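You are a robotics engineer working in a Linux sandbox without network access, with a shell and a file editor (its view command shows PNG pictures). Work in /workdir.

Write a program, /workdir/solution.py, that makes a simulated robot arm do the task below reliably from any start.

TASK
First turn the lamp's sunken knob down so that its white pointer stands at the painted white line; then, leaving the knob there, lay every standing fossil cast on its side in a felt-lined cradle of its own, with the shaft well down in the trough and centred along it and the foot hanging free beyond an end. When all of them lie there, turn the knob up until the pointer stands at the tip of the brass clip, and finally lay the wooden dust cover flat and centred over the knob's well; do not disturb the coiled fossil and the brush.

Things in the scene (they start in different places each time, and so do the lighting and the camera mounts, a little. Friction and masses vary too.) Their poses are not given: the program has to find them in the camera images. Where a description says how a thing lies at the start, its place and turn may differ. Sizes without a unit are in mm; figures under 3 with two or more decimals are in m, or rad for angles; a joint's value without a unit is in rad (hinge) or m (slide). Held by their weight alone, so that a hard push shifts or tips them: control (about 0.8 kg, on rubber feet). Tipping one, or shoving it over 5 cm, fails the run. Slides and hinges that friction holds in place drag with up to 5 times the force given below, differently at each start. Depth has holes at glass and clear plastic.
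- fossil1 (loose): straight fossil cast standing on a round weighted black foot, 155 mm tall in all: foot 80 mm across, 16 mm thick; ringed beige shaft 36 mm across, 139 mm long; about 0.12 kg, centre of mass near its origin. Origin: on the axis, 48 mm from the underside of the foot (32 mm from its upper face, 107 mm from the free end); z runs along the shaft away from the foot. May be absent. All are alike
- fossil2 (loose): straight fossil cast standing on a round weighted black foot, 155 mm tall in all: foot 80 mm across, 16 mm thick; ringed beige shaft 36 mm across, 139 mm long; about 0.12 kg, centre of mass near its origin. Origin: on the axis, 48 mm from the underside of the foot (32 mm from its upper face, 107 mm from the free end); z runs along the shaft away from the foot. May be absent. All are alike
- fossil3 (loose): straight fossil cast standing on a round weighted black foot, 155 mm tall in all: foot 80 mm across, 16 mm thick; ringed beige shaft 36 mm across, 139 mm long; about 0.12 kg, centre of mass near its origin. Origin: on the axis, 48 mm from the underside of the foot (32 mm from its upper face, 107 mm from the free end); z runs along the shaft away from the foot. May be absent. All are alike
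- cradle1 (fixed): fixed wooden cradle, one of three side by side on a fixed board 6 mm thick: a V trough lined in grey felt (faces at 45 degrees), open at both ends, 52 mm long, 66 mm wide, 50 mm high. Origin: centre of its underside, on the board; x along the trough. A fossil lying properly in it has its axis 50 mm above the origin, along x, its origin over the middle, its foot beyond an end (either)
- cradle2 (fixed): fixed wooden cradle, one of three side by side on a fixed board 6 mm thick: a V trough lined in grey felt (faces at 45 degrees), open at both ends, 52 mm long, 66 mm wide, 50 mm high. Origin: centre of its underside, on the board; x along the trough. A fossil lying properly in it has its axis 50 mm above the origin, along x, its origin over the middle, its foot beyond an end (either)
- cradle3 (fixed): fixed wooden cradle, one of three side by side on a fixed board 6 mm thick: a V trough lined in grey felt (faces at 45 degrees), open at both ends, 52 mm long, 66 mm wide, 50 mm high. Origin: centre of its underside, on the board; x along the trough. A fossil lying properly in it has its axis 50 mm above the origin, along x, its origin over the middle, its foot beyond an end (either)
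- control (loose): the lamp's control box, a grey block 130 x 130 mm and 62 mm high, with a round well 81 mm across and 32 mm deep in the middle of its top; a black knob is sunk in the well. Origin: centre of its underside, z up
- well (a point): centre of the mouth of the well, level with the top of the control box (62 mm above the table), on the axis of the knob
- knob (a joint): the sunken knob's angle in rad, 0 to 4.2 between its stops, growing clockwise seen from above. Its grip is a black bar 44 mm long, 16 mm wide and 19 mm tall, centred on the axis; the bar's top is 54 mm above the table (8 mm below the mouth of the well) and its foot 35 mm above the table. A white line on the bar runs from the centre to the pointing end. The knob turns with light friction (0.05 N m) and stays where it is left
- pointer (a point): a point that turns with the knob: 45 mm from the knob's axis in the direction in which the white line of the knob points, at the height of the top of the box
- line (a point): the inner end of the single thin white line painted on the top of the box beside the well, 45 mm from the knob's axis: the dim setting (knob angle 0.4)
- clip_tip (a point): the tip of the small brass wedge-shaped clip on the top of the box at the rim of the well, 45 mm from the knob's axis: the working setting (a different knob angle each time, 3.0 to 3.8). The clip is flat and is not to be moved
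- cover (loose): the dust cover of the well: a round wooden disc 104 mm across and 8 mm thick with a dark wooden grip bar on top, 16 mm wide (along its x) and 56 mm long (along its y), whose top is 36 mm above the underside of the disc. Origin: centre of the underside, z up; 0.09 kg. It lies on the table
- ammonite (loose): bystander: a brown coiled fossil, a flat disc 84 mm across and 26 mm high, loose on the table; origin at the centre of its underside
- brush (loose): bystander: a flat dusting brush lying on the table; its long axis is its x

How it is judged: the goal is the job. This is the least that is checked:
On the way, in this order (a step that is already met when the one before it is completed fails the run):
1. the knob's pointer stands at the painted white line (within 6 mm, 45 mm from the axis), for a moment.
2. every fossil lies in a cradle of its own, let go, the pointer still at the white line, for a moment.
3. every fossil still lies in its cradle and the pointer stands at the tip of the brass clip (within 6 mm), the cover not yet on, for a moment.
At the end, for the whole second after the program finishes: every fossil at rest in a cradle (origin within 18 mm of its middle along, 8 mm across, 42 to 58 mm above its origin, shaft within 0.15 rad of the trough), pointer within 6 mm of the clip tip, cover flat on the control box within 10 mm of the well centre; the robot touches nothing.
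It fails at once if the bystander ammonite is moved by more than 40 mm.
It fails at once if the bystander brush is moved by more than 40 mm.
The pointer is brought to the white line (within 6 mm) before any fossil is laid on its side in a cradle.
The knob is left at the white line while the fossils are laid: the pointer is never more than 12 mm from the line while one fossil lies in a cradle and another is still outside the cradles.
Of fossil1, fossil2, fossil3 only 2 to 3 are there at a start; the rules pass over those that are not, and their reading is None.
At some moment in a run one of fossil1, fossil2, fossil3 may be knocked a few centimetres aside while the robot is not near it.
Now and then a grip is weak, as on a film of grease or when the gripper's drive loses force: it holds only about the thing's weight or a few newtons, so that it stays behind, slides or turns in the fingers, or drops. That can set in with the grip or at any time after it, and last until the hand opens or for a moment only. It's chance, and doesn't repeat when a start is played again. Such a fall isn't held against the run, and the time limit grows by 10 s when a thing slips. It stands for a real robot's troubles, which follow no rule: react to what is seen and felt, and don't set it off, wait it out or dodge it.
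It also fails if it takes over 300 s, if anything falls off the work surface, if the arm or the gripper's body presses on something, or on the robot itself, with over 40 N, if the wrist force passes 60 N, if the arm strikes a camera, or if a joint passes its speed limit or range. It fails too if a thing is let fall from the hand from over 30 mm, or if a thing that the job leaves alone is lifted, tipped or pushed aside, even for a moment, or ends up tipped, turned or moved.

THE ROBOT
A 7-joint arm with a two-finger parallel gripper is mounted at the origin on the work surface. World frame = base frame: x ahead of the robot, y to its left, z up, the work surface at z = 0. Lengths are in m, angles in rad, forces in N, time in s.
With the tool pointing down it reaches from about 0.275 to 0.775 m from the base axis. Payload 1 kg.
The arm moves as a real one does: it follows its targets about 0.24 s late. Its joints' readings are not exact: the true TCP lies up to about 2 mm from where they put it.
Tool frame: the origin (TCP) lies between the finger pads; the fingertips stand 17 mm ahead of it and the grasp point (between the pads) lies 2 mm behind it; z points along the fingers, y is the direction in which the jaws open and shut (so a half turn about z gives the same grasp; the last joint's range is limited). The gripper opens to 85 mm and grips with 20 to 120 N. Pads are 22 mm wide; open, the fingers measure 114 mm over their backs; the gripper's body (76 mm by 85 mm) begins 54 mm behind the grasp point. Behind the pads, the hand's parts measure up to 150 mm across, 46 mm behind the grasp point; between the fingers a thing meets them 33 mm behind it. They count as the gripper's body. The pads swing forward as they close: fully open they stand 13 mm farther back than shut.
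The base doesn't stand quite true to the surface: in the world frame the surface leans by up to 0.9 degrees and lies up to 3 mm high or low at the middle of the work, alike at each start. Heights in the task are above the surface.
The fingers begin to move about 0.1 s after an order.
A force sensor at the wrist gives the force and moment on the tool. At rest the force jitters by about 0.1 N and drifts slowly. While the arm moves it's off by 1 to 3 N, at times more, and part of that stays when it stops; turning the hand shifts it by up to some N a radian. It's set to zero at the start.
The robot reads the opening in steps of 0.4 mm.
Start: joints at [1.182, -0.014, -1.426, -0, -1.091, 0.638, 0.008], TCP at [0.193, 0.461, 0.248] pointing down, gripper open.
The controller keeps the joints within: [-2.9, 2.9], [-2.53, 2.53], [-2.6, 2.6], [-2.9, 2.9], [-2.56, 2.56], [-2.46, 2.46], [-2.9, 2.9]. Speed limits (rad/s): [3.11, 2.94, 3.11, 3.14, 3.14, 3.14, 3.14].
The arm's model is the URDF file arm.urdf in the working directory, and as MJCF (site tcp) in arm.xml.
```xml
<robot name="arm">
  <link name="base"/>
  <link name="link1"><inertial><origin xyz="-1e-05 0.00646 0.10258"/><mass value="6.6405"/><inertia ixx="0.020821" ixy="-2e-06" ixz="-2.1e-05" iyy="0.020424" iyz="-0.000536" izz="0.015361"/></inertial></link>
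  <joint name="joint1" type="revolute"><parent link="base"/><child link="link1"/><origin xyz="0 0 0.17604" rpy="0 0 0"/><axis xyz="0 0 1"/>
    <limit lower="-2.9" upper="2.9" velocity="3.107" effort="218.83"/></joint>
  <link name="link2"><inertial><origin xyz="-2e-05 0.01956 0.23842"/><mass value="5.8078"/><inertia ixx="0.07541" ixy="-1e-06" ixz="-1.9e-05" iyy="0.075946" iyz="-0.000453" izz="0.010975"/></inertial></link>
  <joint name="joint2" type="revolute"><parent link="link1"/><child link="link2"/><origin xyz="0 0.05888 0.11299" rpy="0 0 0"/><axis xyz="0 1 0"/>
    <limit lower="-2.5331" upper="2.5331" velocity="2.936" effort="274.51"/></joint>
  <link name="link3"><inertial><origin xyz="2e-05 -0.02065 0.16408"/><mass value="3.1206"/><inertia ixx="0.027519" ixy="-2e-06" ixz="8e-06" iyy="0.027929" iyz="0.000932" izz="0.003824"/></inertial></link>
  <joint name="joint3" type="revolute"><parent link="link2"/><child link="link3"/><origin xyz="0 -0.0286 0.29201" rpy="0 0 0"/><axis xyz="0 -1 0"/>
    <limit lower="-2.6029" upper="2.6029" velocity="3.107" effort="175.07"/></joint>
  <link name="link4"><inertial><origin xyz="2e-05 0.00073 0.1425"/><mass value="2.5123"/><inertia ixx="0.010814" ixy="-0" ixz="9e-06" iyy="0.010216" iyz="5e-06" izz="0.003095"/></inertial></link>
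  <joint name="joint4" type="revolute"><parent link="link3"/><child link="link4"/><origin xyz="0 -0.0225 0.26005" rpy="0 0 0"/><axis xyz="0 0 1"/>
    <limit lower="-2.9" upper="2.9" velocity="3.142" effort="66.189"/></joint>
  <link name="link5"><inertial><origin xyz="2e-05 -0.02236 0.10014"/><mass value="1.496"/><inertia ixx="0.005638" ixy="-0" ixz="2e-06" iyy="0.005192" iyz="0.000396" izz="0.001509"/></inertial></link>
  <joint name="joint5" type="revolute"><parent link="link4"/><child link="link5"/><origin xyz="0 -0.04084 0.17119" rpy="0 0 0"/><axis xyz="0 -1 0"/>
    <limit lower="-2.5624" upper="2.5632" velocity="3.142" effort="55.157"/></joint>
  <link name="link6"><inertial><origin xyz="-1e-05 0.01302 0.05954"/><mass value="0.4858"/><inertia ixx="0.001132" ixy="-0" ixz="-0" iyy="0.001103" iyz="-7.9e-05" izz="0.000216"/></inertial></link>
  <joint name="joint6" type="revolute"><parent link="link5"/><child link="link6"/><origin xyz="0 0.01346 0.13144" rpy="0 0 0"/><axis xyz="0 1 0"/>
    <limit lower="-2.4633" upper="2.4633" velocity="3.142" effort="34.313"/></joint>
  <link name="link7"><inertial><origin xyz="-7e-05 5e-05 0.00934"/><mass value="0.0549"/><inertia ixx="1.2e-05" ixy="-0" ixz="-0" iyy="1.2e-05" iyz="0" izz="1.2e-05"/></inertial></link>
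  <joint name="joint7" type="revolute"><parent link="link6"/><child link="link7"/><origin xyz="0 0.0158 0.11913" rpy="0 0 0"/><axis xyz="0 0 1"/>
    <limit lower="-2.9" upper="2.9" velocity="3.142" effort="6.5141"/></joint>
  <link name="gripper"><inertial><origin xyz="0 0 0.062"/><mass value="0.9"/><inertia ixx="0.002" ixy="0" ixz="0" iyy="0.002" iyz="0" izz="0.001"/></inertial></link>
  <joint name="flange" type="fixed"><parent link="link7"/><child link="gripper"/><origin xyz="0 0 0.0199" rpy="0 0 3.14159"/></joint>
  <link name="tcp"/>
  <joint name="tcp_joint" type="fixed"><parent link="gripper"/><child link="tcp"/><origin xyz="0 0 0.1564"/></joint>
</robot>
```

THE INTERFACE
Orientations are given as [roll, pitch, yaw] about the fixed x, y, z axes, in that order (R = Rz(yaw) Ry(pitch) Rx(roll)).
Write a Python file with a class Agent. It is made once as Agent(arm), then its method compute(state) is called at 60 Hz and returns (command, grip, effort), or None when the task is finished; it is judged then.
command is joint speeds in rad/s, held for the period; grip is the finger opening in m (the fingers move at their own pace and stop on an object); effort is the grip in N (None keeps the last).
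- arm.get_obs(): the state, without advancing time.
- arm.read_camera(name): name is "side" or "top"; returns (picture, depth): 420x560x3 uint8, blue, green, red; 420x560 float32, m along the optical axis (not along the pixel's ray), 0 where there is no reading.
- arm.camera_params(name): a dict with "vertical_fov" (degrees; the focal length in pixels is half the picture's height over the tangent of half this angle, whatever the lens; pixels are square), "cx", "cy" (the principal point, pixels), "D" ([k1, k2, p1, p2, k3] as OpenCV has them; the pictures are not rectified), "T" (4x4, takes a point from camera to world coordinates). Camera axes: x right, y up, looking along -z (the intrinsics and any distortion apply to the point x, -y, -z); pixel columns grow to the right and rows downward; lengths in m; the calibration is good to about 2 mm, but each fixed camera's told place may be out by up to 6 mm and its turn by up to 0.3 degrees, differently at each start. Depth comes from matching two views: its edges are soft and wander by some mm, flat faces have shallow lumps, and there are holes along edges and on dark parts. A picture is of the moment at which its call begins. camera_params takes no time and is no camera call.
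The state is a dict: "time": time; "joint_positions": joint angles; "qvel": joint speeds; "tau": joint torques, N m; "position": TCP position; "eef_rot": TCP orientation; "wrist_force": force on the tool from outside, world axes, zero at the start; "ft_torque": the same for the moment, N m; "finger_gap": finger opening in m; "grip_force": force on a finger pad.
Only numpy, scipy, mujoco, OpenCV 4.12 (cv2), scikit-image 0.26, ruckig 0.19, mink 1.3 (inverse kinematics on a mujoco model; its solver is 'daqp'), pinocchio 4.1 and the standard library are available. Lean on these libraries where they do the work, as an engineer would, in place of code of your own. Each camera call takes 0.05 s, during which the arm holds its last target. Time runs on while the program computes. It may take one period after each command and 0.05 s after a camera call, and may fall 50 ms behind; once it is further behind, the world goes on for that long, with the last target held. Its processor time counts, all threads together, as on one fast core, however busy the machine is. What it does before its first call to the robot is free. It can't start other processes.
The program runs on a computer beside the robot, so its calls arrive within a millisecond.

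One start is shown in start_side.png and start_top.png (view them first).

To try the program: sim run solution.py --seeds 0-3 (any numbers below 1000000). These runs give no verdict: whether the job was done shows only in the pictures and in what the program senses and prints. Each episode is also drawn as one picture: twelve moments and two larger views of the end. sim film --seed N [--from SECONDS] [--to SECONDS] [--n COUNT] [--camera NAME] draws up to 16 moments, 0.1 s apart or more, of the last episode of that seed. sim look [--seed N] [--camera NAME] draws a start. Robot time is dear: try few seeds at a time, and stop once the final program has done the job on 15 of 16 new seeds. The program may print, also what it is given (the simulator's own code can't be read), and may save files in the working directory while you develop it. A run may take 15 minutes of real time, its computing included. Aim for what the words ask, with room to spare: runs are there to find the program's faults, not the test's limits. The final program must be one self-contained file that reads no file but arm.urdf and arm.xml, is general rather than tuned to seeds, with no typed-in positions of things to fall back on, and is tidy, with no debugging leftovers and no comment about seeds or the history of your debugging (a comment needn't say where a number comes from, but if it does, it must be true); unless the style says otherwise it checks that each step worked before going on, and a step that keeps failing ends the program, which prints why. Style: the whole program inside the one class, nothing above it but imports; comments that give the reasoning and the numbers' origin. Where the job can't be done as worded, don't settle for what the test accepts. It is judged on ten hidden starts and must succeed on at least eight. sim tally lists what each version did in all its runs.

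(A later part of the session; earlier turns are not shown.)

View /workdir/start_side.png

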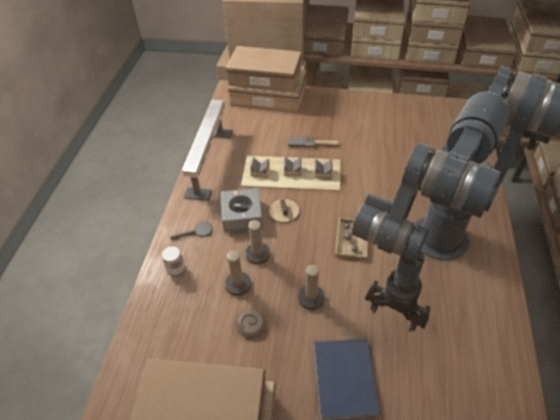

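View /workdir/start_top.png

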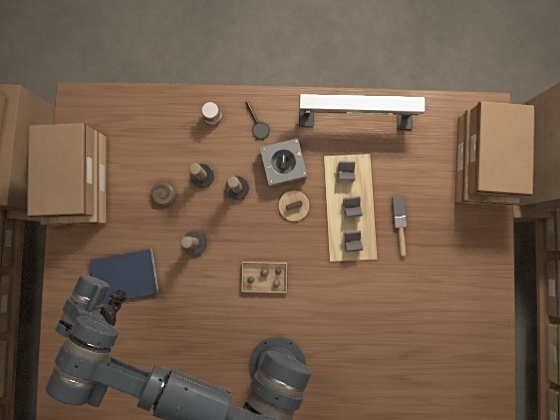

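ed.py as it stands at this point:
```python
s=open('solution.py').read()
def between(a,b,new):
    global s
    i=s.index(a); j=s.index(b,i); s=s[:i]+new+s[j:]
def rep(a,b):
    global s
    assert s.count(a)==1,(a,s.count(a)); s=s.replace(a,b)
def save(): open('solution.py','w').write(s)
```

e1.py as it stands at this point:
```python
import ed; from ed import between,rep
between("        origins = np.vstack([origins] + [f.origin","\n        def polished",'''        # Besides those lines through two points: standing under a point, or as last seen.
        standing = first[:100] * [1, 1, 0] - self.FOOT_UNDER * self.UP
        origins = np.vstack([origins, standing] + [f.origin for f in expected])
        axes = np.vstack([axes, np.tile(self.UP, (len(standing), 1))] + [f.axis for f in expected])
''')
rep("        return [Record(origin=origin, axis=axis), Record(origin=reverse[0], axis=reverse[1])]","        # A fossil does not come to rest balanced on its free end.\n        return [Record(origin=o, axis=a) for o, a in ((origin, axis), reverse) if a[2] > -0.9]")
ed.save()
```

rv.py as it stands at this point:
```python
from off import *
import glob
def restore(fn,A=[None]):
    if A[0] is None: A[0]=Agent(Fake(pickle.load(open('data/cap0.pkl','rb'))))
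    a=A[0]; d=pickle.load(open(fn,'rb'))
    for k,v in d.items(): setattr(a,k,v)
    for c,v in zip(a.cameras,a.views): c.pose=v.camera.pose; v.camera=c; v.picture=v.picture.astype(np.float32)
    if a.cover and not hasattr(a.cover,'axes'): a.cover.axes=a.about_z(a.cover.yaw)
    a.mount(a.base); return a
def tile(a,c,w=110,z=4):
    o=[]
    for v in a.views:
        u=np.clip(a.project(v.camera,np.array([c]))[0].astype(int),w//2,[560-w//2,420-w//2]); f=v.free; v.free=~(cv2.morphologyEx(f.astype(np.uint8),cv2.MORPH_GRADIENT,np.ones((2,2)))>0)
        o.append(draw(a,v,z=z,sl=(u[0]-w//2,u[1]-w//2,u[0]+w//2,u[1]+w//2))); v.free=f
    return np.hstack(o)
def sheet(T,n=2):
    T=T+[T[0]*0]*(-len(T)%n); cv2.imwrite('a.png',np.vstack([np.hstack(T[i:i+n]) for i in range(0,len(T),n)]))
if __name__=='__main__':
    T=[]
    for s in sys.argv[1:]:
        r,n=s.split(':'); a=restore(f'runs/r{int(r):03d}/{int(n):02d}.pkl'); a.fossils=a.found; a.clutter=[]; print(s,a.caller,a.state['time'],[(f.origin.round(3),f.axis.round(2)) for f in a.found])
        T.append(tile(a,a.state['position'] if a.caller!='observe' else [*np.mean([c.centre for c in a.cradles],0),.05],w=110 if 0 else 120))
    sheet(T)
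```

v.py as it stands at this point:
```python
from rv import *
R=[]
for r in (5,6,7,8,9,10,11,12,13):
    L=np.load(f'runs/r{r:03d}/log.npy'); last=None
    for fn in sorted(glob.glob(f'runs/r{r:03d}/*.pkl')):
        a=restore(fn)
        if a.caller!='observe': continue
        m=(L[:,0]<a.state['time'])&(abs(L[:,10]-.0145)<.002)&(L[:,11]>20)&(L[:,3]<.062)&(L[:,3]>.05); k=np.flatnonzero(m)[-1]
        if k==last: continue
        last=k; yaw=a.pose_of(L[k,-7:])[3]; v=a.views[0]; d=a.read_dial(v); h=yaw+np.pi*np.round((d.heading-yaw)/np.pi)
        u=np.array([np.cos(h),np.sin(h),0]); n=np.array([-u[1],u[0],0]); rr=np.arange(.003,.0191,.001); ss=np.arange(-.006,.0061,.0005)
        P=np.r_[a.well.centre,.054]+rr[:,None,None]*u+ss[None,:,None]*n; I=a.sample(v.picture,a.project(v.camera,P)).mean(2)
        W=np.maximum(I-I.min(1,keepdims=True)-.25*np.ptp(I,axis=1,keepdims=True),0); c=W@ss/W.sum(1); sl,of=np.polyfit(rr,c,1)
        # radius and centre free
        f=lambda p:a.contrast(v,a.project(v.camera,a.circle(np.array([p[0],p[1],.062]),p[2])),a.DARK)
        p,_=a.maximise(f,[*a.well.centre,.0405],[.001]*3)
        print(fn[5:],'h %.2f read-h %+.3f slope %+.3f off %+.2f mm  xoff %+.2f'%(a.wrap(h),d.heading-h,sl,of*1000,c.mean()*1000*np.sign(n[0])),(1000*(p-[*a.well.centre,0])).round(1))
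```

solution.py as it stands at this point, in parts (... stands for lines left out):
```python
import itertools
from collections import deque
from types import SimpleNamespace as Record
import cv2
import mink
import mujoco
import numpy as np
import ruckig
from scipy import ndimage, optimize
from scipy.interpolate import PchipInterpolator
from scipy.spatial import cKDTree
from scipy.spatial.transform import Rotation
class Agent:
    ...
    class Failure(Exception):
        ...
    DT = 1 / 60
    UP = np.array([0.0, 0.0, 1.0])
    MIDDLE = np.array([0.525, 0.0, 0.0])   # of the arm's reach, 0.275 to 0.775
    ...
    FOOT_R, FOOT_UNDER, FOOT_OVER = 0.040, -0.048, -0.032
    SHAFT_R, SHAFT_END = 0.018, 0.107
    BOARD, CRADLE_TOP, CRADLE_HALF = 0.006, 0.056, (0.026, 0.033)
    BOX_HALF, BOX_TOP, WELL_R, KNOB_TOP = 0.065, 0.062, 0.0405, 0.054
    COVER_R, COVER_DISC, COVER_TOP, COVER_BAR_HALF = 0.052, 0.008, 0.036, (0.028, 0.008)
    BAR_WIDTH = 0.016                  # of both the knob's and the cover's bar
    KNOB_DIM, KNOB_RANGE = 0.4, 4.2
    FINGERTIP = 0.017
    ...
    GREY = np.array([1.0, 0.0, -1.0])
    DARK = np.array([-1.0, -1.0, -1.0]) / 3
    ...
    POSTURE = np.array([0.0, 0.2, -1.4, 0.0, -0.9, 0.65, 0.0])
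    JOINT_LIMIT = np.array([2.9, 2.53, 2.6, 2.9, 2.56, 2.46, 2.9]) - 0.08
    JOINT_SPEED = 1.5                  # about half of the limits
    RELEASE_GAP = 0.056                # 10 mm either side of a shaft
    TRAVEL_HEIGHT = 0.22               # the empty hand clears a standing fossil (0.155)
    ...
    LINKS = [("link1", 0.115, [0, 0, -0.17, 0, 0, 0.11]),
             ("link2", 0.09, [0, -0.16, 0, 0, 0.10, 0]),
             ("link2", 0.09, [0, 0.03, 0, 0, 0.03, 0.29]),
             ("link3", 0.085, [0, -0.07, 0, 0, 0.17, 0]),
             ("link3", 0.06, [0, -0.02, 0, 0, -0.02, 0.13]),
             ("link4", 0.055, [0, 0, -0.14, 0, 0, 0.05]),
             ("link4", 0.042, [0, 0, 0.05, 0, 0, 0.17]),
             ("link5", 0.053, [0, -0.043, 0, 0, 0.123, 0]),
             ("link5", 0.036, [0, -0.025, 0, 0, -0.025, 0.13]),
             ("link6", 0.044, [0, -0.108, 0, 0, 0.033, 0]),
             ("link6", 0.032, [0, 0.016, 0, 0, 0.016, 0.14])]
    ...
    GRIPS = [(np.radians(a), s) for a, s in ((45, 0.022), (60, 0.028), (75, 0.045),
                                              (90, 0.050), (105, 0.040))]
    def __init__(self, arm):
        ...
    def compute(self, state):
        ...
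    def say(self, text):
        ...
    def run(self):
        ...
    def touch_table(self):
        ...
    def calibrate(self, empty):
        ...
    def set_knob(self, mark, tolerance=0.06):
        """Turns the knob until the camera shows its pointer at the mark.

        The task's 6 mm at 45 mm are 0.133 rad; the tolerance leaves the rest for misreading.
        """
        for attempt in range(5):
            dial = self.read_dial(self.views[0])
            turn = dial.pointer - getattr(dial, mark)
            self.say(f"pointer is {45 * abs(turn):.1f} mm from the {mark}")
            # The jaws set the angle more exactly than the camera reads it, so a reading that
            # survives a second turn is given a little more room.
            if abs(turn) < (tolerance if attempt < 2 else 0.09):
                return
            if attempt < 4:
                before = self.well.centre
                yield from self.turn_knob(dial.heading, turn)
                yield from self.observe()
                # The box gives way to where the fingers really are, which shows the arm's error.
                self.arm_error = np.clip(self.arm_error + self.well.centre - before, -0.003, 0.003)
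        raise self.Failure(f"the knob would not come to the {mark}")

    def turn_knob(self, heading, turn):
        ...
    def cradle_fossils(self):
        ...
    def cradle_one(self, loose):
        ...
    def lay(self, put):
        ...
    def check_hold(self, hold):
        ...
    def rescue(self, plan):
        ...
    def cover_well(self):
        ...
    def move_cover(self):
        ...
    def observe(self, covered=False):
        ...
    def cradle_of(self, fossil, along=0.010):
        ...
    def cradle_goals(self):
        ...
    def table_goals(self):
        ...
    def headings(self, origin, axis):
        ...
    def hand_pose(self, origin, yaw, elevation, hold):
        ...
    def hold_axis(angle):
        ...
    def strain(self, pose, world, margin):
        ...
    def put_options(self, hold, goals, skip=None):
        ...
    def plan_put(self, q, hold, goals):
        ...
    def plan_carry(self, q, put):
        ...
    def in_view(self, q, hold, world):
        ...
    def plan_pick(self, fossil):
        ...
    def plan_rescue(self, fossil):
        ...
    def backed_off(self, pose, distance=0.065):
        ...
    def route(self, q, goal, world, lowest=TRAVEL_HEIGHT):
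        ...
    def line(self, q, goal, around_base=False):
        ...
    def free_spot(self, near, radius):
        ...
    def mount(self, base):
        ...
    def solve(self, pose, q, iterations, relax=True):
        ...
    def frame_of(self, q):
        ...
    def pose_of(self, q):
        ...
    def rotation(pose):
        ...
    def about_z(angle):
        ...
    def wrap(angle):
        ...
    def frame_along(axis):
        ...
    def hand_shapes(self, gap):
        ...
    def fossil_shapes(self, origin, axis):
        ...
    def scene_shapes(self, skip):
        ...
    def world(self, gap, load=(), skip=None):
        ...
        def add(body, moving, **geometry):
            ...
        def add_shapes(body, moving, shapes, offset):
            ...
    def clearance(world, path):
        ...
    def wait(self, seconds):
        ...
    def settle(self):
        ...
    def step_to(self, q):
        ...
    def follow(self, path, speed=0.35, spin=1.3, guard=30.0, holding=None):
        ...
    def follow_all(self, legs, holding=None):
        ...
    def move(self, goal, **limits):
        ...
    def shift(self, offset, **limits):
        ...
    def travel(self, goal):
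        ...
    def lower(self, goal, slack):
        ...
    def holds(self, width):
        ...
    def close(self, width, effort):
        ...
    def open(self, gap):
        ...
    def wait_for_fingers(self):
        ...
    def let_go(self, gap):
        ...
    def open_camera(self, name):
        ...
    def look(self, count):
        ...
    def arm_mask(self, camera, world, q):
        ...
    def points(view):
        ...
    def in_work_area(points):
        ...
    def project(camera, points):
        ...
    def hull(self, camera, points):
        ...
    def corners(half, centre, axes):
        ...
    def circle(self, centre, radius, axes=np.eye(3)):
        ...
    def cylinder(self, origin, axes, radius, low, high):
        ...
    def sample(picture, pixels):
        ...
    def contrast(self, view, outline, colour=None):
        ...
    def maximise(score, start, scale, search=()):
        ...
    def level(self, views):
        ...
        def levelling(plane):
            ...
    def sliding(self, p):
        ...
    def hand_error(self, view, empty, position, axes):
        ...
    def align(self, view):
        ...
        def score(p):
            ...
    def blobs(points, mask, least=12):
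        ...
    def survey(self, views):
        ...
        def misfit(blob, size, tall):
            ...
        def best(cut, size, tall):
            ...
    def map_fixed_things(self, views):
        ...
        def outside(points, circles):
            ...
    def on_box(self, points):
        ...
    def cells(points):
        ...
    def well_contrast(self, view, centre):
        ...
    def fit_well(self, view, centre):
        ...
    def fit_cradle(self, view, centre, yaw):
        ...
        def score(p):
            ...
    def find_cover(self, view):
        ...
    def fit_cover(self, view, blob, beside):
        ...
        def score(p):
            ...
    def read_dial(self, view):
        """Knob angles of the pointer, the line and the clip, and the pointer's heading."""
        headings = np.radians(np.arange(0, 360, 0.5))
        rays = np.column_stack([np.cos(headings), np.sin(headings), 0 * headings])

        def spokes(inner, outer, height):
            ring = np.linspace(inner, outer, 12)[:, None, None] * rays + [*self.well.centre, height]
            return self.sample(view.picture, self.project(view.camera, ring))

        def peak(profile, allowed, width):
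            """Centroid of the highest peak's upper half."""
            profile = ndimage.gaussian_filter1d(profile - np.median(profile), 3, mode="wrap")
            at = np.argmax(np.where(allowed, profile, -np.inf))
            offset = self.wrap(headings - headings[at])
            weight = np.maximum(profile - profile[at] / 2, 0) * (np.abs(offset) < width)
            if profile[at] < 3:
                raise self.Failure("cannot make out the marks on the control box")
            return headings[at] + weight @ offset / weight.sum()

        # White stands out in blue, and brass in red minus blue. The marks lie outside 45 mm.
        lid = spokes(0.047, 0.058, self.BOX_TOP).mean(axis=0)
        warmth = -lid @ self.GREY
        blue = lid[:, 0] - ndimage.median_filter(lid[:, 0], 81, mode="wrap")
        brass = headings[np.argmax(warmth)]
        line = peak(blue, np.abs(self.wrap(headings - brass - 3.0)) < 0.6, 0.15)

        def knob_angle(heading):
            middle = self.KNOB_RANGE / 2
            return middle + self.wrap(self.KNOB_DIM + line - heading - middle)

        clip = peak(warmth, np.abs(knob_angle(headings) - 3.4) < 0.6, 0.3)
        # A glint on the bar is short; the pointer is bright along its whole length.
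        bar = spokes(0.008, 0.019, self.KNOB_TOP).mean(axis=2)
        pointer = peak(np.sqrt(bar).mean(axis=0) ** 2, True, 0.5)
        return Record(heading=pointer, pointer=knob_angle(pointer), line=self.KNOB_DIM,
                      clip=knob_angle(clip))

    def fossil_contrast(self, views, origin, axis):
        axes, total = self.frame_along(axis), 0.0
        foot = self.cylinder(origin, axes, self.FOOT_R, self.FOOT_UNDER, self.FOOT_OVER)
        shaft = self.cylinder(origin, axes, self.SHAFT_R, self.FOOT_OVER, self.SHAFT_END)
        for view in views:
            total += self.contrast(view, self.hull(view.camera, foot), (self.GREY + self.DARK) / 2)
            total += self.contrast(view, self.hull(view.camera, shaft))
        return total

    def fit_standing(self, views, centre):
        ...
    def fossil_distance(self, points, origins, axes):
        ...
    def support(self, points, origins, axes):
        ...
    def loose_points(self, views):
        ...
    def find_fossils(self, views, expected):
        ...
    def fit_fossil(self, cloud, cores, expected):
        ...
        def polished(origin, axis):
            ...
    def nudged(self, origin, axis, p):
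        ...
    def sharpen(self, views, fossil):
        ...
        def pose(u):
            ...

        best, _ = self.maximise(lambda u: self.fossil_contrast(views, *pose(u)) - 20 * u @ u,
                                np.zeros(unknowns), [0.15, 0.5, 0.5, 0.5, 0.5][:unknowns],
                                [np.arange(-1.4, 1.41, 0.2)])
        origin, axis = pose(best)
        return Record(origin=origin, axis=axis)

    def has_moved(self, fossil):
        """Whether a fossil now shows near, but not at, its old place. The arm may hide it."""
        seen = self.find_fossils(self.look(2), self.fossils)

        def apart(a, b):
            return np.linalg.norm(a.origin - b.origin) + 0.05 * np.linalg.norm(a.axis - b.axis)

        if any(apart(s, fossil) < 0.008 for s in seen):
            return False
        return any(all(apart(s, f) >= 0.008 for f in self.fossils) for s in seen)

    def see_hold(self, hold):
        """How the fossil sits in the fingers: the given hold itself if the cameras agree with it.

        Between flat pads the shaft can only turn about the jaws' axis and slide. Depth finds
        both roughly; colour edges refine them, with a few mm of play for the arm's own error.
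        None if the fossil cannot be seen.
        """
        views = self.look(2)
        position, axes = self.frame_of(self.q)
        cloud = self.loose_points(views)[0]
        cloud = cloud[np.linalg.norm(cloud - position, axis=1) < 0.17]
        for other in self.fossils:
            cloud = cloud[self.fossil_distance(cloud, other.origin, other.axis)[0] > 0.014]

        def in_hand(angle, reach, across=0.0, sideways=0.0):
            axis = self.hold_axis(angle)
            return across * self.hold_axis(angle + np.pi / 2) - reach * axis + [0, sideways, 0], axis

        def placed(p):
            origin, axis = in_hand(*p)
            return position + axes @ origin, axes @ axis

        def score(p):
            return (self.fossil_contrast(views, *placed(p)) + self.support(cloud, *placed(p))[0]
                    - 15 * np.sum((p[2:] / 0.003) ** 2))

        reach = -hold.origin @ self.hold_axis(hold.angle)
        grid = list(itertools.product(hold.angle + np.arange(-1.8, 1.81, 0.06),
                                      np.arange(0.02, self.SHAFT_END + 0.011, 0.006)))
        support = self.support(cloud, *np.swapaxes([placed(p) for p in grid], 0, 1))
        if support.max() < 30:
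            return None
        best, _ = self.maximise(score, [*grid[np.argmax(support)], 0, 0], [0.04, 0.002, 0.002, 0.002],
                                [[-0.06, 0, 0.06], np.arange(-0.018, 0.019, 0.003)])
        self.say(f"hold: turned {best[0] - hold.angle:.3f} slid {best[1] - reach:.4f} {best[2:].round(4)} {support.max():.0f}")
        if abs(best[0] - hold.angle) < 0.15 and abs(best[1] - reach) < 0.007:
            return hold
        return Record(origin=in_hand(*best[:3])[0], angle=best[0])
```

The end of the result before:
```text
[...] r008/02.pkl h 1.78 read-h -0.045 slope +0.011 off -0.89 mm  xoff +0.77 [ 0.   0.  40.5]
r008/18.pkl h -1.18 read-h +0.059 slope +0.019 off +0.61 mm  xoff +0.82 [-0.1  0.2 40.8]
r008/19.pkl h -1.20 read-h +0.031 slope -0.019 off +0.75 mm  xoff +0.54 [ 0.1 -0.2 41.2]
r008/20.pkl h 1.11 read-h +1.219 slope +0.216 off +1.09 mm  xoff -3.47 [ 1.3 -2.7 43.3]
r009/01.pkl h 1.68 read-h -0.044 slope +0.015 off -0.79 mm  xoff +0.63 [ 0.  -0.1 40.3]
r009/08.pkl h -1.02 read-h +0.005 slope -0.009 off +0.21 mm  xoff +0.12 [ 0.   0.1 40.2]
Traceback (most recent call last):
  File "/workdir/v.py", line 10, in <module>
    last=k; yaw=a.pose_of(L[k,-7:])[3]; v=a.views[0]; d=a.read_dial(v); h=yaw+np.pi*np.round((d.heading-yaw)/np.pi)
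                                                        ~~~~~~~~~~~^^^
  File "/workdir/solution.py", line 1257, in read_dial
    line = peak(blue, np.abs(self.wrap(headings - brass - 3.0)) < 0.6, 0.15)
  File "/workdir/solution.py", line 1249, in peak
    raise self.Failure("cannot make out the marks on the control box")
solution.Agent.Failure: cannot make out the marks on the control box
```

```bash
cd /workdir; wc -l solution.py; cat > e1.py <<'E'
import ed; from ed import between,rep
rep("""        pointer = peak(np.sqrt(bar).mean(axis=0) ** 2, True, 0.5)
""","""        pointer = self.pointer_slope(view, peak(np.sqrt(bar).mean(axis=0) ** 2, True, 0.5))
""")
rep("    def fossil_contrast",'''    def pointer_slope(self, view, heading):
        """Refines the pointer's heading by the slope of the white line itself.

        Seen from the well's centre, which may be half a mm out, so short a line would be
        misread by 0.04 rad. That first reading keeps a fifth of the weight.
        """
        along, across = np.arange(0.003, 0.0191, 0.001), np.arange(-0.006, 0.0061, 0.0005)
        frame = self.about_z(heading)
        patch = (along[:, None, None] * frame[:, 0] + across[:, None] * frame[:, 1]
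                 + [*self.well.centre, self.KNOB_TOP])
        bright = self.sample(view.picture, self.project(view.camera, patch)).mean(axis=2)
        floor = bright.min(axis=1, keepdims=True) + 0.25 * np.ptp(bright, axis=1, keepdims=True)
        weight = np.maximum(bright - floor, 1e-6)
        slope = np.polyfit(along, weight @ across / weight.sum(axis=1), 1)[0]
        return heading + 0.8 * np.clip(slope, -0.1, 0.1)

    def fossil_contrast''')
between("    def has_moved","    def see_hold",'''    def has_moved(self, fossil):
        """Whether the depth over a fossil's shaft has changed since the scene was observed."""
        shaft = self.cylinder(fossil.origin, self.frame_along(fossil.axis), self.SHAFT_R,
                              self.FOOT_OVER, self.SHAFT_END)
        for before, now in zip(self.views, self.look(2)):
            mask = np.zeros((420, 560), np.uint8)
            cv2.fillConvexPoly(mask, self.hull(now.camera, shaft).round().astype(np.int32), 1)
            mask = (mask > 0) & before.free & before.solid & now.free & (now.depth > 0)
            # Depth noise is about 4 mm a frame; 15 mm over a fifth of the shaft is no noise.
            changed = np.abs(now.depth - before.depth)[mask] > 0.015
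            if len(changed) > 40 and changed.mean() > 0.2:
                return True
        return False

''')
between("            # The jaws set the angle more exactly","            if attempt < 4:\n                before",'''            # The jaws set the angle more exactly than the camera reads it, so a reading that
            # survives a second turn is given a little more room.
            if abs(turn) < (tolerance if attempt < 2 else 0.09):
                return
''')
between('        self.say(f"hold: turned',"        if abs(best[0] - hold.angle)","")
ed.save()
E
python3 e1.py; cat > v.py <<'E'
from rv import *
import copy
E=[]
for r in (0,5,6,7,8,9,10,11,12,13):
    L=np.load(f'runs/r{r:03d}/log.npy'); last=None; prev=None; o=[]
    for fn in sorted(glob.glob(f'runs/r{r:03d}/*.pkl')):
        a=restore(fn); V=a.views
        if prev and a.caller in('has_moved',):
            for f in prev[1]:
                for b,n in zip(prev[0],V):
                    m=np.zeros((420,560),np.uint8); cv2.fillConvexPoly(m,a.hull(n.camera,a.cylinder(f.origin,a.frame_along(f.axis),.018,-.032,.107)).round().astype(np.int32),1)
                    m=(m>0)&b.free&b.solid&n.free&(n.depth>0); c=abs(n.depth-b.depth)[m]>.015
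                    if len(c)>40: o.append(round(c.mean(),2))
        if a.caller!='observe': continue
        if prev and r in(0,8,6):
            a.views=prev[0]; a.look=lambda n:V; print(fn,[a.has_moved(f) for f in prev[1]],end=' '); a.views=V
        prev=(V,a.found)
        m=(L[:,0]<a.state['time'])&(abs(L[:,10]-.0145)<.002)&(L[:,11]>20)&(L[:,3]<.062)&(L[:,3]>.05)
        if not m.any() or r==0: continue
        k=np.flatnonzero(m)[-1]
        if k==last or np.linalg.norm(a.cover.origin[:2]-a.well.centre)<.1: continue
        last=k; yaw=a.pose_of(L[k,-7:])[3]; d=a.read_dial(V[0]); h=yaw+np.pi*np.round((d.heading-yaw)/np.pi)
        E.append((d.heading-h,min(d.pointer-.4,d.pointer-d.clip,key=abs)))
    print('\n',r,sorted(o)[-4:])
print(np.round(E,3).T)
E
python3 v.py
```

```text
1442 solution.py
runs/r000/02.pkl [False, False, False] runs/r000/03.pkl [True, False, False] runs/r000/06.pkl [False, True, False] runs/r000/09.pkl [True, False, False] runs/r000/11.pkl [True, False, False] runs/r000/14.pkl [False, False, True] runs/r000/15.pkl [False, False, False] runs/r000/16.pkl [False, False, False] runs/r000/17.pkl [False, False, False] 
 0 [np.float64(0.01), np.float64(0.01), np.float64(0.03), np.float64(0.05)]

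 5 [np.float64(0.0), np.float64(0.0), np.float64(0.0), np.float64(0.0)]
runs/r006/07.pkl [True, False, True] runs/r006/10.pkl [False, False, True] runs/r006/13.pkl [False, True, False] runs/r006/16.pkl [True, False, False] runs/r006/17.pkl [False, False, False] runs/r006/18.pkl [False, False, False] 
 6 [np.float64(0.01), np.float64(0.02), np.float64(0.03), np.float64(0.06)]

 7 [np.float64(0.0), np.float64(0.0), np.float64(0.03), np.float64(0.09)]
runs/r008/02.pkl [False, True] runs/r008/05.pkl [False, True] runs/r008/12.pkl [True, False] runs/r008/17.pkl [False, True] runs/r008/18.pkl [False, False] runs/r008/19.pkl [False, False] runs/r008/20.pkl [False, False] 
 8 [np.float64(0.0), np.float64(0.0), np.float64(0.0), np.float64(0.02)]

 9 [np.float64(0.01), np.float64(0.01), np.float64(0.01), np.float64(0.04)]

 10 [np.float64(0.0), np.float64(0.01), np.float64(0.01), np.float64(0.05)]

 11 [np.float64(0.01), np.float64(0.03), np.float64(0.04), np.float64(0.05)]

 12 [np.float64(0.02), np.float64(0.02), np.float64(0.03), np.float64(0.04)]

 13 [np.float64(0.03), np.float64(0.04), np.float64(1.0), np.float64(1.0)]
[[ 0.014  0.032  0.01  -0.01  -0.029  0.022 -0.057 -0.001  0.026 -0.01
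   0.005 -0.005 -0.04   0.015 -0.14  -0.023  0.009  0.863 -0.023 -0.039
  -0.004  0.004  0.023]
 [-0.012 -0.048 -0.013 -0.019  0.022 -0.044  0.055 -0.007 -0.05   0.007
   0.011 -0.001  0.035 -0.012 -0.01   0.013 -0.011 -0.01   0.033  0.039
  -0.007  0.004 -0.029]]
```

```bash
cd /workdir; grep -n "    def " solution.py | awk '{print $1,$3}' | cut -d'(' -f1 | tr '\n' ' '; sed -n 1,400p solution.py
```

```text
76: __init__ 90: compute 101: say 106: run 127: touch_table 141: calibrate 170: set_knob 191: turn_knob 220: cradle_fossils 230: cradle_one 259: lay 289: check_hold 306: rescue 323: cover_well 336: move_cover 376: observe 393: cradle_of 407: cradle_goals 423: table_goals 434: headings 443: hand_pose 450: hold_axis 454: strain 466: put_options 483: plan_put 489: plan_carry 517: in_view 528: plan_pick 556: plan_rescue 584: backed_off 588: route 608: line 627: free_spot 640: mount 656: solve 670: frame_of 675: pose_of 683: rotation 687: about_z 692: wrap 696: frame_along 702: hand_shapes 714: fossil_shapes 720: scene_shapes 744: world 748: add 751: add_shapes 768: clearance 780: wait 784: settle 794: step_to 799: follow 833: follow_all 841: move 847: shift 850: travel 858: lower 866: holds 869: close 884: open 888: wait_for_fingers 896: let_go 904: open_camera 915: look 930: arm_mask 947: points 952: in_work_area 958: project 964: hull 968: corners 971: circle 975: cylinder 979: sample 982: contrast 1003: maximise 1013: level 1017: levelling 1036: sliding 1043: hand_error 1062: align 1064: score 1078: blobs 1090: survey 1100: misfit 1103: best 1125: map_fixed_things 1127: outside 1150: on_box 1155: cells 1158: well_contrast 1162: fit_well 1168: fit_cradle 1175: score 1184: find_cover 1198: fit_cover 1219: score 1233: read_dial 1238: spokes 1242: peak 1259: knob_angle 1270: pointer_slope 1286: fossil_contrast 1295: fit_standing 1302: fossil_distance 1312: support 1316: loose_points 1335: find_fossils 1352: fit_fossil 1365: polished 1379: nudged 1385: sharpen 1401: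 pose 1410: has_moved 1424: see_hold 1438: in_hand 1442: placed 1446: score import itertools
from collections import deque
from types import SimpleNamespace as Record

import cv2
import mink
import mujoco
import numpy as np
import ruckig
from scipy import ndimage, optimize
from scipy.interpolate import PchipInterpolator
from scipy.spatial import cKDTree
from scipy.spatial.transform import Rotation


class Agent:
    """Dims the lamp, cradles the fossils, turns the lamp up and covers the well.

    The job is one generator that yields joint speeds. Each step looks, plans against a
    collision model, moves under a force guard and looks again to see that it worked.

    Everything is in the table frame: the base frame levelled so that the surface is z = 0.
    A hand pose is (x, y, z, yaw, tilt). The jaws always open horizontally; yaw is the
    heading of the tool's x axis and tilt swings the fingers from straight down towards it.
    """

    class Failure(Exception):
        """A step cannot be done; the message says why."""

    DT = 1 / 60
    UP = np.array([0.0, 0.0, 1.0])
    MIDDLE = np.array([0.525, 0.0, 0.0])   # of the arm's reach, 0.275 to 0.775

    # Sizes from the task description. A fossil's are along its axis from its origin.
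    FOOT_R, FOOT_UNDER, FOOT_OVER = 0.040, -0.048, -0.032
    SHAFT_R, SHAFT_END = 0.018, 0.107
    BOARD, CRADLE_TOP, CRADLE_HALF = 0.006, 0.056, (0.026, 0.033)
    BOX_HALF, BOX_TOP, WELL_R, KNOB_TOP = 0.065, 0.062, 0.0405, 0.054
    COVER_R, COVER_DISC, COVER_TOP, COVER_BAR_HALF = 0.052, 0.008, 0.036, (0.028, 0.008)
    BAR_WIDTH = 0.016                  # of both the knob's and the cover's bar
    KNOB_DIM, KNOB_RANGE = 0.4, 4.2
    FINGERTIP = 0.017

    # Weights on blue, green and red. Red minus blue tells grey and black things from
    # wood and changes little in a shadow.
    GREY = np.array([1.0, 0.0, -1.0])
    DARK = np.array([-1.0, -1.0, -1.0]) / 3

    # Elbow up, with the wrist's bend shared between its two pitch joints.
    POSTURE = np.array([0.0, 0.2, -1.4, 0.0, -0.9, 0.65, 0.0])
    JOINT_LIMIT = np.array([2.9, 2.53, 2.6, 2.9, 2.56, 2.46, 2.9]) - 0.08
    JOINT_SPEED = 1.5                  # about half of the limits
    RELEASE_GAP = 0.056                # 10 mm either side of a shaft
    TRAVEL_HEIGHT = 0.22               # the empty hand clears a standing fossil (0.155)

    # The arm's model has no shapes. These cylinders (body, radius, two ends) enclose the
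    # links as the depth cameras show them.
    LINKS = [("link1", 0.115, [0, 0, -0.17, 0, 0, 0.11]),
             ("link2", 0.09, [0, -0.16, 0, 0, 0.10, 0]),
             ("link2", 0.09, [0, 0.03, 0, 0, 0.03, 0.29]),
             ("link3", 0.085, [0, -0.07, 0, 0, 0.17, 0]),
             ("link3", 0.06, [0, -0.02, 0, 0, -0.02, 0.13]),
             ("link4", 0.055, [0, 0, -0.14, 0, 0, 0.05]),
             ("link4", 0.042, [0, 0, 0.05, 0, 0, 0.17]),
             ("link5", 0.053, [0, -0.043, 0, 0, 0.123, 0]),
             ("link5", 0.036, [0, -0.025, 0, 0, -0.025, 0.13]),
             ("link6", 0.044, [0, -0.108, 0, 0, 0.033, 0]),
             ("link6", 0.032, [0, 0.016, 0, 0, 0.016, 0.14])]

    # Ways to hold a fossil: the angle between hand and shaft, and the distance from the
    # free end. At 45 degrees the hand leans equally at pick-up and at the cradle. Each
    # distance keeps the free end off the palm and the pads beyond the cradle's end.
    GRIPS = [(np.radians(a), s) for a, s in ((45, 0.022), (60, 0.028), (75, 0.045),
                                              (90, 0.050), (105, 0.040))]

    def __init__(self, arm):
        self.arm = arm
        self.spec = mujoco.MjSpec.from_file("arm.xml")
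        self.mount(np.eye(4))
        self.cameras = [self.open_camera(name) for name in ("top", "side")]
        self.random = np.random.default_rng(0)
        self.forces = deque(maxlen=5)
        self.state = self.q = None
        self.gap, self.effort = 0.085, 40.0
        self.well = self.cover = None
        self.arm_error = np.zeros(2)
        self.cradles, self.fossils, self.clutter = [], [], []
        self.job = self.run()

    def compute(self, state):
        self.state = state
        self.forces.append(state["wrist_force"])
        try:
            return next(self.job), self.gap, self.effort
        except StopIteration:
            self.say("done")
        except self.Failure as why:
            self.say(f"giving up: {why}")
        return None

    def say(self, text):
        print(f"[{self.state['time']:5.1f} s] {text}")

    # ------------------------------------------------------------------ the job

    def run(self):
        self.q = np.array(self.state["joint_positions"])
        home = self.pose_of(self.q)
        # The start pose leaves both views of the work free; so does its mirror image.
        self.lookouts = [home, home * [1, -1, 1, -1, 1]]
        views = self.look(4)
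        self.level(views)
        self.survey(views)
        yield from self.touch_table()
        yield from self.calibrate(views[0])
        self.survey(views)
        self.say(f"{self.fossil_count} fossils, well at {self.well.centre.round(3)}")
        yield from self.set_knob("line")
        yield from self.cradle_fossils()
        # A fossil that fell may have jolted the knob.
        yield from self.set_knob("line", tolerance=0.1)
        yield from self.set_knob("clip")
        yield from self.cover_well()
        if any(self.cradle_of(f, along=0.018) is None for f in self.fossils):
            raise self.Failure("a fossil has left its cradle since the lamp was turned up")

    def touch_table(self):
        """Finds the true height of the surface: the cameras' may be 6 mm out."""
        x, y = self.free_spot(self.MIDDLE[:2], 0.09)
        above = np.array([x, y, self.FINGERTIP + 0.011, np.arctan2(y, x), 0.0])
        self.gap = 0.0
        yield from self.travel(above)
        yield from self.settle()
        if (yield from self.shift([0, 0, -0.024], speed=0.005, guard=3.0)):
            raise self.Failure("did not feel the table where the cameras see it")
        self.base[2, 3] -= self.contact[2] - self.FINGERTIP
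        self.say(f"table felt {1000 * (self.contact[2] - self.FINGERTIP):+.1f} mm from where it was seen")
        self.mount(self.base)
        yield from self.shift([0, 0, 0.03])

    def calibrate(self, empty):
        """Shows the hand to the top camera and slides the camera's pose until they agree.

        The told pose may be 10 mm out at the table, and the well leaves 8 mm around the
        fingers. Each showing measures the error along the jaws, so they face different ways.
        """
        self.gap = 0.085
        terms, errors = [], []
        for x, y, yaw, tilt in ((0.62, 0.28, 0.5, 1.05), (0.48, 0.15, 1.4, -0.9),
                                (0.48, -0.15, 1.4, 0.9), (0.62, -0.25, -0.5, 1.05)):
            yield from self.travel(np.array([x, y, self.TRAVEL_HEIGHT, yaw, tilt]))
            yield from self.settle()
            position, axes = self.frame_of(self.q)
            error = self.hand_error(self.look(2)[0], empty, position, axes)
            if error is not None:
                lever = position - 0.06 * axes[:, 2] - self.MIDDLE
                terms.append([*axes[:2, 1], np.cross(lever, axes[:, 1])[2]])
                errors.append(error)
        if len(errors) < 3:
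            raise self.Failure("the top camera does not see the hand")
        # A last row holds the camera's turn near the told one, which is good to 0.3 degrees.
        terms, errors = np.array(terms + [[0, 0, 0.3]]), np.array(errors + [0])
        slide = np.linalg.lstsq(terms, -errors, rcond=None)[0]
        misfit = np.abs(terms @ slide + errors).max()
        self.say(f"top camera was {1000 * np.hypot(*slide[:2]):.1f} mm out, misfit {1000 * misfit:.1f} mm")
        if misfit > 0.004:
            raise self.Failure("the views of the hand contradict each other")
        empty.camera.pose = self.sliding(slide) @ empty.camera.pose

    def set_knob(self, mark, tolerance=0.06):
        """Turns the knob until the camera shows its pointer at the mark.

        The task's 6 mm at 45 mm are 0.133 rad; the tolerance leaves the rest for misreading.
        """
        for attempt in range(5):
            dial = self.read_dial(self.views[0])
            turn = dial.pointer - getattr(dial, mark)
            self.say(f"pointer is {45 * abs(turn):.1f} mm from the {mark}")
            # The jaws set the angle more exactly than the camera reads it, so a reading that
            # survives a second turn is given a little more room.
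            if abs(turn) < (tolerance if attempt < 2 else 0.09):
                return
            if attempt < 4:
                before = self.well.centre
                yield from self.turn_knob(dial.heading, turn)
                yield from self.observe()
                # The box gives way to where the fingers really are, which shows the arm's error.
                self.arm_error = np.clip(self.arm_error + self.well.centre - before, -0.003, 0.003)
        raise self.Failure(f"the knob would not come to the {mark}")

    def turn_knob(self, heading, turn):
        """Grips the bar, which points along heading, and turns it anticlockwise by turn."""
        x, y = self.well.centre - self.arm_error
        bearing = np.arctan2(y, x)
        # Of the two equal grips, take the one that centres the sweep in the last joint's range.
        yaw = heading + np.pi * np.round((bearing - turn / 2 - heading) / np.pi)
        end = np.clip(yaw + turn, bearing - 2.6, bearing + 2.6)
        # A 32 mm opening leaves 8 mm to the bar and 8 mm to the well's wall. The fingertips
        # go 13 mm down the 19 mm bar.
        grip = np.array([x, y, self.KNOB_TOP - 0.013 + self.FINGERTIP, yaw, 0.0])
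        self.gap = 0.032
        yield from self.travel(grip + [0, 0, 0.035, 0, 0])
        yield from self.settle()
        if not (yield from self.move(grip, speed=0.02, guard=6.0)):
            self.say("the fingers met something on the way into the well")
        elif (yield from self.close(self.BAR_WIDTH, 50.0)):
            grip[3] = end
            if not (yield from self.move(grip, spin=0.9, holding=self.BAR_WIDTH)):
                self.say("the knob is not turning with the fingers")
            else:
                # The bar lags a little in the loaded pads; a fresh squeeze squares it to them.
                yield from self.settle()
                yield from self.open(0.022)
                yield from self.close(self.BAR_WIDTH, 50.0)
        # A bar that has prised a weak grip apart needs more room to come free.
        prised = self.state["finger_gap"] + 0.008 if self.gap == 0 else 0
        yield from self.open(max(0.030, min(prised, 0.048)))
        yield from self.shift([0, 0, 0.04], speed=0.06)

    def cradle_fossils(self):
        for _ in range(self.fossil_count + 7):
            loose = [f for f in self.fossils if self.cradle_of(f) is None]
            if not loose:
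                return
            yield from self.cradle_one(loose)
            yield from self.observe()
        if any(self.cradle_of(f) is None for f in self.fossils):
            raise self.Failure("the fossils would not all stay in their cradles")

    def cradle_one(self, loose):
        """One try at one fossil. Whatever goes wrong, it ends with the hand empty."""
        # Nearest to the cradles first, so that no fossil is carried over another.
        row = np.mean([c.centre for c in self.cradles], axis=0)
        loose = sorted(loose, key=lambda f: np.linalg.norm(f.origin[:2] - row))
        plan = next(filter(None, map(self.plan_pick, loose)), None)
        if plan is None:
            rescue = next(filter(None, map(self.plan_rescue, loose)), None)
            if rescue is None:
                raise self.Failure("no clear way to take hold of a fossil")
            yield from self.rescue(rescue)
            return
        fossil = plan.fossil
        self.say(f"taking the fossil at {fossil.origin.round(3)}, axis {fossil.axis.round(2)}")
        self.gap = plan.gap
        yield from self.follow_all(plan.reach)
        yield from self.settle()
        if self.has_moved(fossil):
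            self.say("it has moved since it was seen")
            return
        gripped = yield from self.move(plan.pose, speed=0.05, guard=8.0)
        gripped = gripped and (yield from self.close(2 * self.SHAFT_R, 60.0))
        if not gripped:
            self.say("missed the shaft")
            yield from self.let_go(plan.gap)
            return
        self.fossils = [f for f in self.fossils if f is not fossil]
        yield from self.lay(plan.put)

    def lay(self, put):
        """Carries the held fossil to its cradle, or back to the table if it keeps slipping."""
        width, hold = 2 * self.SHAFT_R, put.hold
        for attempt in range(6):
            yield from self.follow_all(put.carry, holding=width)
            hold = yield from self.check_hold(hold)
            if hold is put.hold:
                clear = yield from self.move(put.above, speed=0.25, guard=12.0)
                yield from self.settle()
                if not self.holds(width):
                    break
                if clear and (yield from self.lower(put.pose, put.slack)):
                    yield from self.let_go(self.RELEASE_GAP)
                    return
                self.say("it touched down too early")
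                yield from self.shift([0, 0, 0.05])
                yield from self.move(self.pose_of(put.carry[-1][-1]))
                hold = yield from self.check_hold(hold)
            if hold is None:
                break
            # A changed hold is allowed for twice. After that the grip is not to be trusted,
            # and the fossil goes on the table to be gripped afresh.
            put = attempt < 2 and self.plan_put(self.q, hold, self.cradle_goals())
            put = put or self.plan_put(self.q, hold, self.table_goals())
            if not put:
                raise self.Failure("no clear way to put the slipped fossil down")
        else:
            raise self.Failure("the fossil keeps slipping and could not be put down")
        self.say("the fossil has slipped out of the hand")

    def check_hold(self, hold):
        """The hold as it is now (the given one if unchanged); None if the fossil is gone."""
        for side_on in (False, True):
            if side_on:
                # It has swung in behind the hand, so the side camera gets it in profile.
                yaw = np.pi * np.round(self.pose_of(self.q)[3] / np.pi)
                yield from self.travel(np.array([*self.MIDDLE[:2], 0.32, np.clip(yaw, -2.6, 2.6), 0.0]))
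            yield from self.settle()
            if not self.holds(2 * self.SHAFT_R):
                return None
            seen = self.see_hold(hold)
            if seen is not None:
                if seen is not hold:
                    self.say("the fossil has slipped in the fingers")
                return Record(**vars(seen)) if side_on else seen
        raise self.Failure("cannot see the fossil in the hand")

    def rescue(self, plan):
        """Moves a fallen fossil whose shaft is hemmed in to bare table, by the rim of its foot."""
        self.say("moving a fallen fossil into the open")
        width = self.FOOT_OVER - self.FOOT_UNDER
        self.gap = plan.gap
        yield from self.follow_all(plan.reach)
        yield from self.settle()
        yield from self.move(plan.grip, speed=0.03, guard=6.0)
        if (yield from self.close(width, 80.0)):
            yield from self.follow_all(plan.carry, holding=width)
            yield from self.settle()
            if not self.holds(width):
                self.say("the fossil has slipped out of the hand")
                return
            yield from self.lower(plan.goal, 0.008)
        yield from self.let_go(plan.gap)

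    def cover_well(self):
        for attempt in range(6):
            if self.cover is None:
                raise self.Failure("cannot see the cover")
            miss = np.linalg.norm(self.cover.origin - [*self.well.centre, self.BOX_TOP])
            self.say(f"cover is {1000 * miss:.1f} mm from its place")
            if miss < 0.005 and self.cover.axes[2, 2] > 0.99:
                return
            if attempt < 5:
                yield from self.move_cover()
                yield from self.observe(covered=True)
        raise self.Failure("the cover would not come to lie over the well")

    def move_cover(self):
        cover = self.cover
        # The fingertips stop 5 mm above the disc.
        reach = self.COVER_DISC + 0.005 + self.FINGERTIP
        # The jaws close across the bar, or on its ends if a fallen cover leans sideways.
        leans = np.abs(cover.axes[2, :2])
        jaws = 0 if leans[1] > max(leans[0], 0.2) else 1
        width = 2 * self.COVER_BAR_HALF[jaws]
        gap = width + 0.026
        bearing = np.arctan2(cover.origin[1], cover.origin[0])
        yaw = np.arctan2(cover.axes[0, jaws], -cover.axes[1, jaws])
        yaw += np.pi * np.round((bearing - yaw) / np.pi)
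        normal = cover.axes[:, 2]
        grip = np.array([*cover.origin + reach * normal, yaw,
                         np.arctan2(-normal @ self.about_z(yaw)[:, 0], normal[2])])
        self.gap = gap
        yield from self.travel(self.backed_off(grip, 0.04))
        yield from self.settle()
        yield from self.move(grip, speed=0.03, guard=6.0)
        if not (yield from self.close(width, 60.0)):
            self.say("missed the cover's bar")
            yield from self.let_go(gap)
            return
        goal = np.array([*self.well.centre, self.BOX_TOP + reach, yaw, 0.0])
        disc = [("cylinder", [self.COVER_R, self.COVER_DISC / 2, 0],
                 [0, 0, reach - self.COVER_DISC / 2], np.eye(3))]
        carry = self.route(self.q, goal + [0, 0, 0.025, 0, 0], self.world(width, disc, skip=cover),
                           lowest=max(goal[2], grip[2]) + 0.025)
        if carry is None:
            yield from self.let_go(gap)
            raise self.Failure("no clear way to carry the cover to the well")
        yield from self.follow_all(carry, holding=width)
        yield from self.settle()
        if self.holds(width):
            # A cover that has slid down the fingers lands early; the next look judges it.
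            yield from self.lower(goal, 0.005)
            yield from self.let_go(gap)
        else:
            self.say("the cover has slipped out of the hand")

    def observe(self, covered=False):
        """Moves the arm out of view and finds everything that can move."""
        for lookout in self.lookouts + self.lookouts[:1]:
            yield from self.travel(lookout)
            yield from self.settle()
            self.views = self.look(3)
            if not covered:
                self.well = self.fit_well(self.views[0], self.well.centre)
            # Until the cover is handled, one hidden by a fallen fossil is where it was.
            self.cover = self.find_cover(self.views[0]) or (None if covered else self.cover)
            self.fossils = self.find_fossils(self.views, self.fossils)
            if len(self.fossils) == self.fossil_count:
                return
        raise self.Failure("cannot see all the fossils")

    # ------------------------------------------------------------------ planning

    def cradle_of(self, fossil, along=0.010):
        """The cradle in which the fossil lies, at most so far from its middle.

        The other limits only allow for depth's errors: a fossil that is not down in the V
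        rests on its foot's rim, 31 mm higher, or lies across.
        """
        for cradle in self.cradles:
            frame = self.about_z(cradle.yaw)
```

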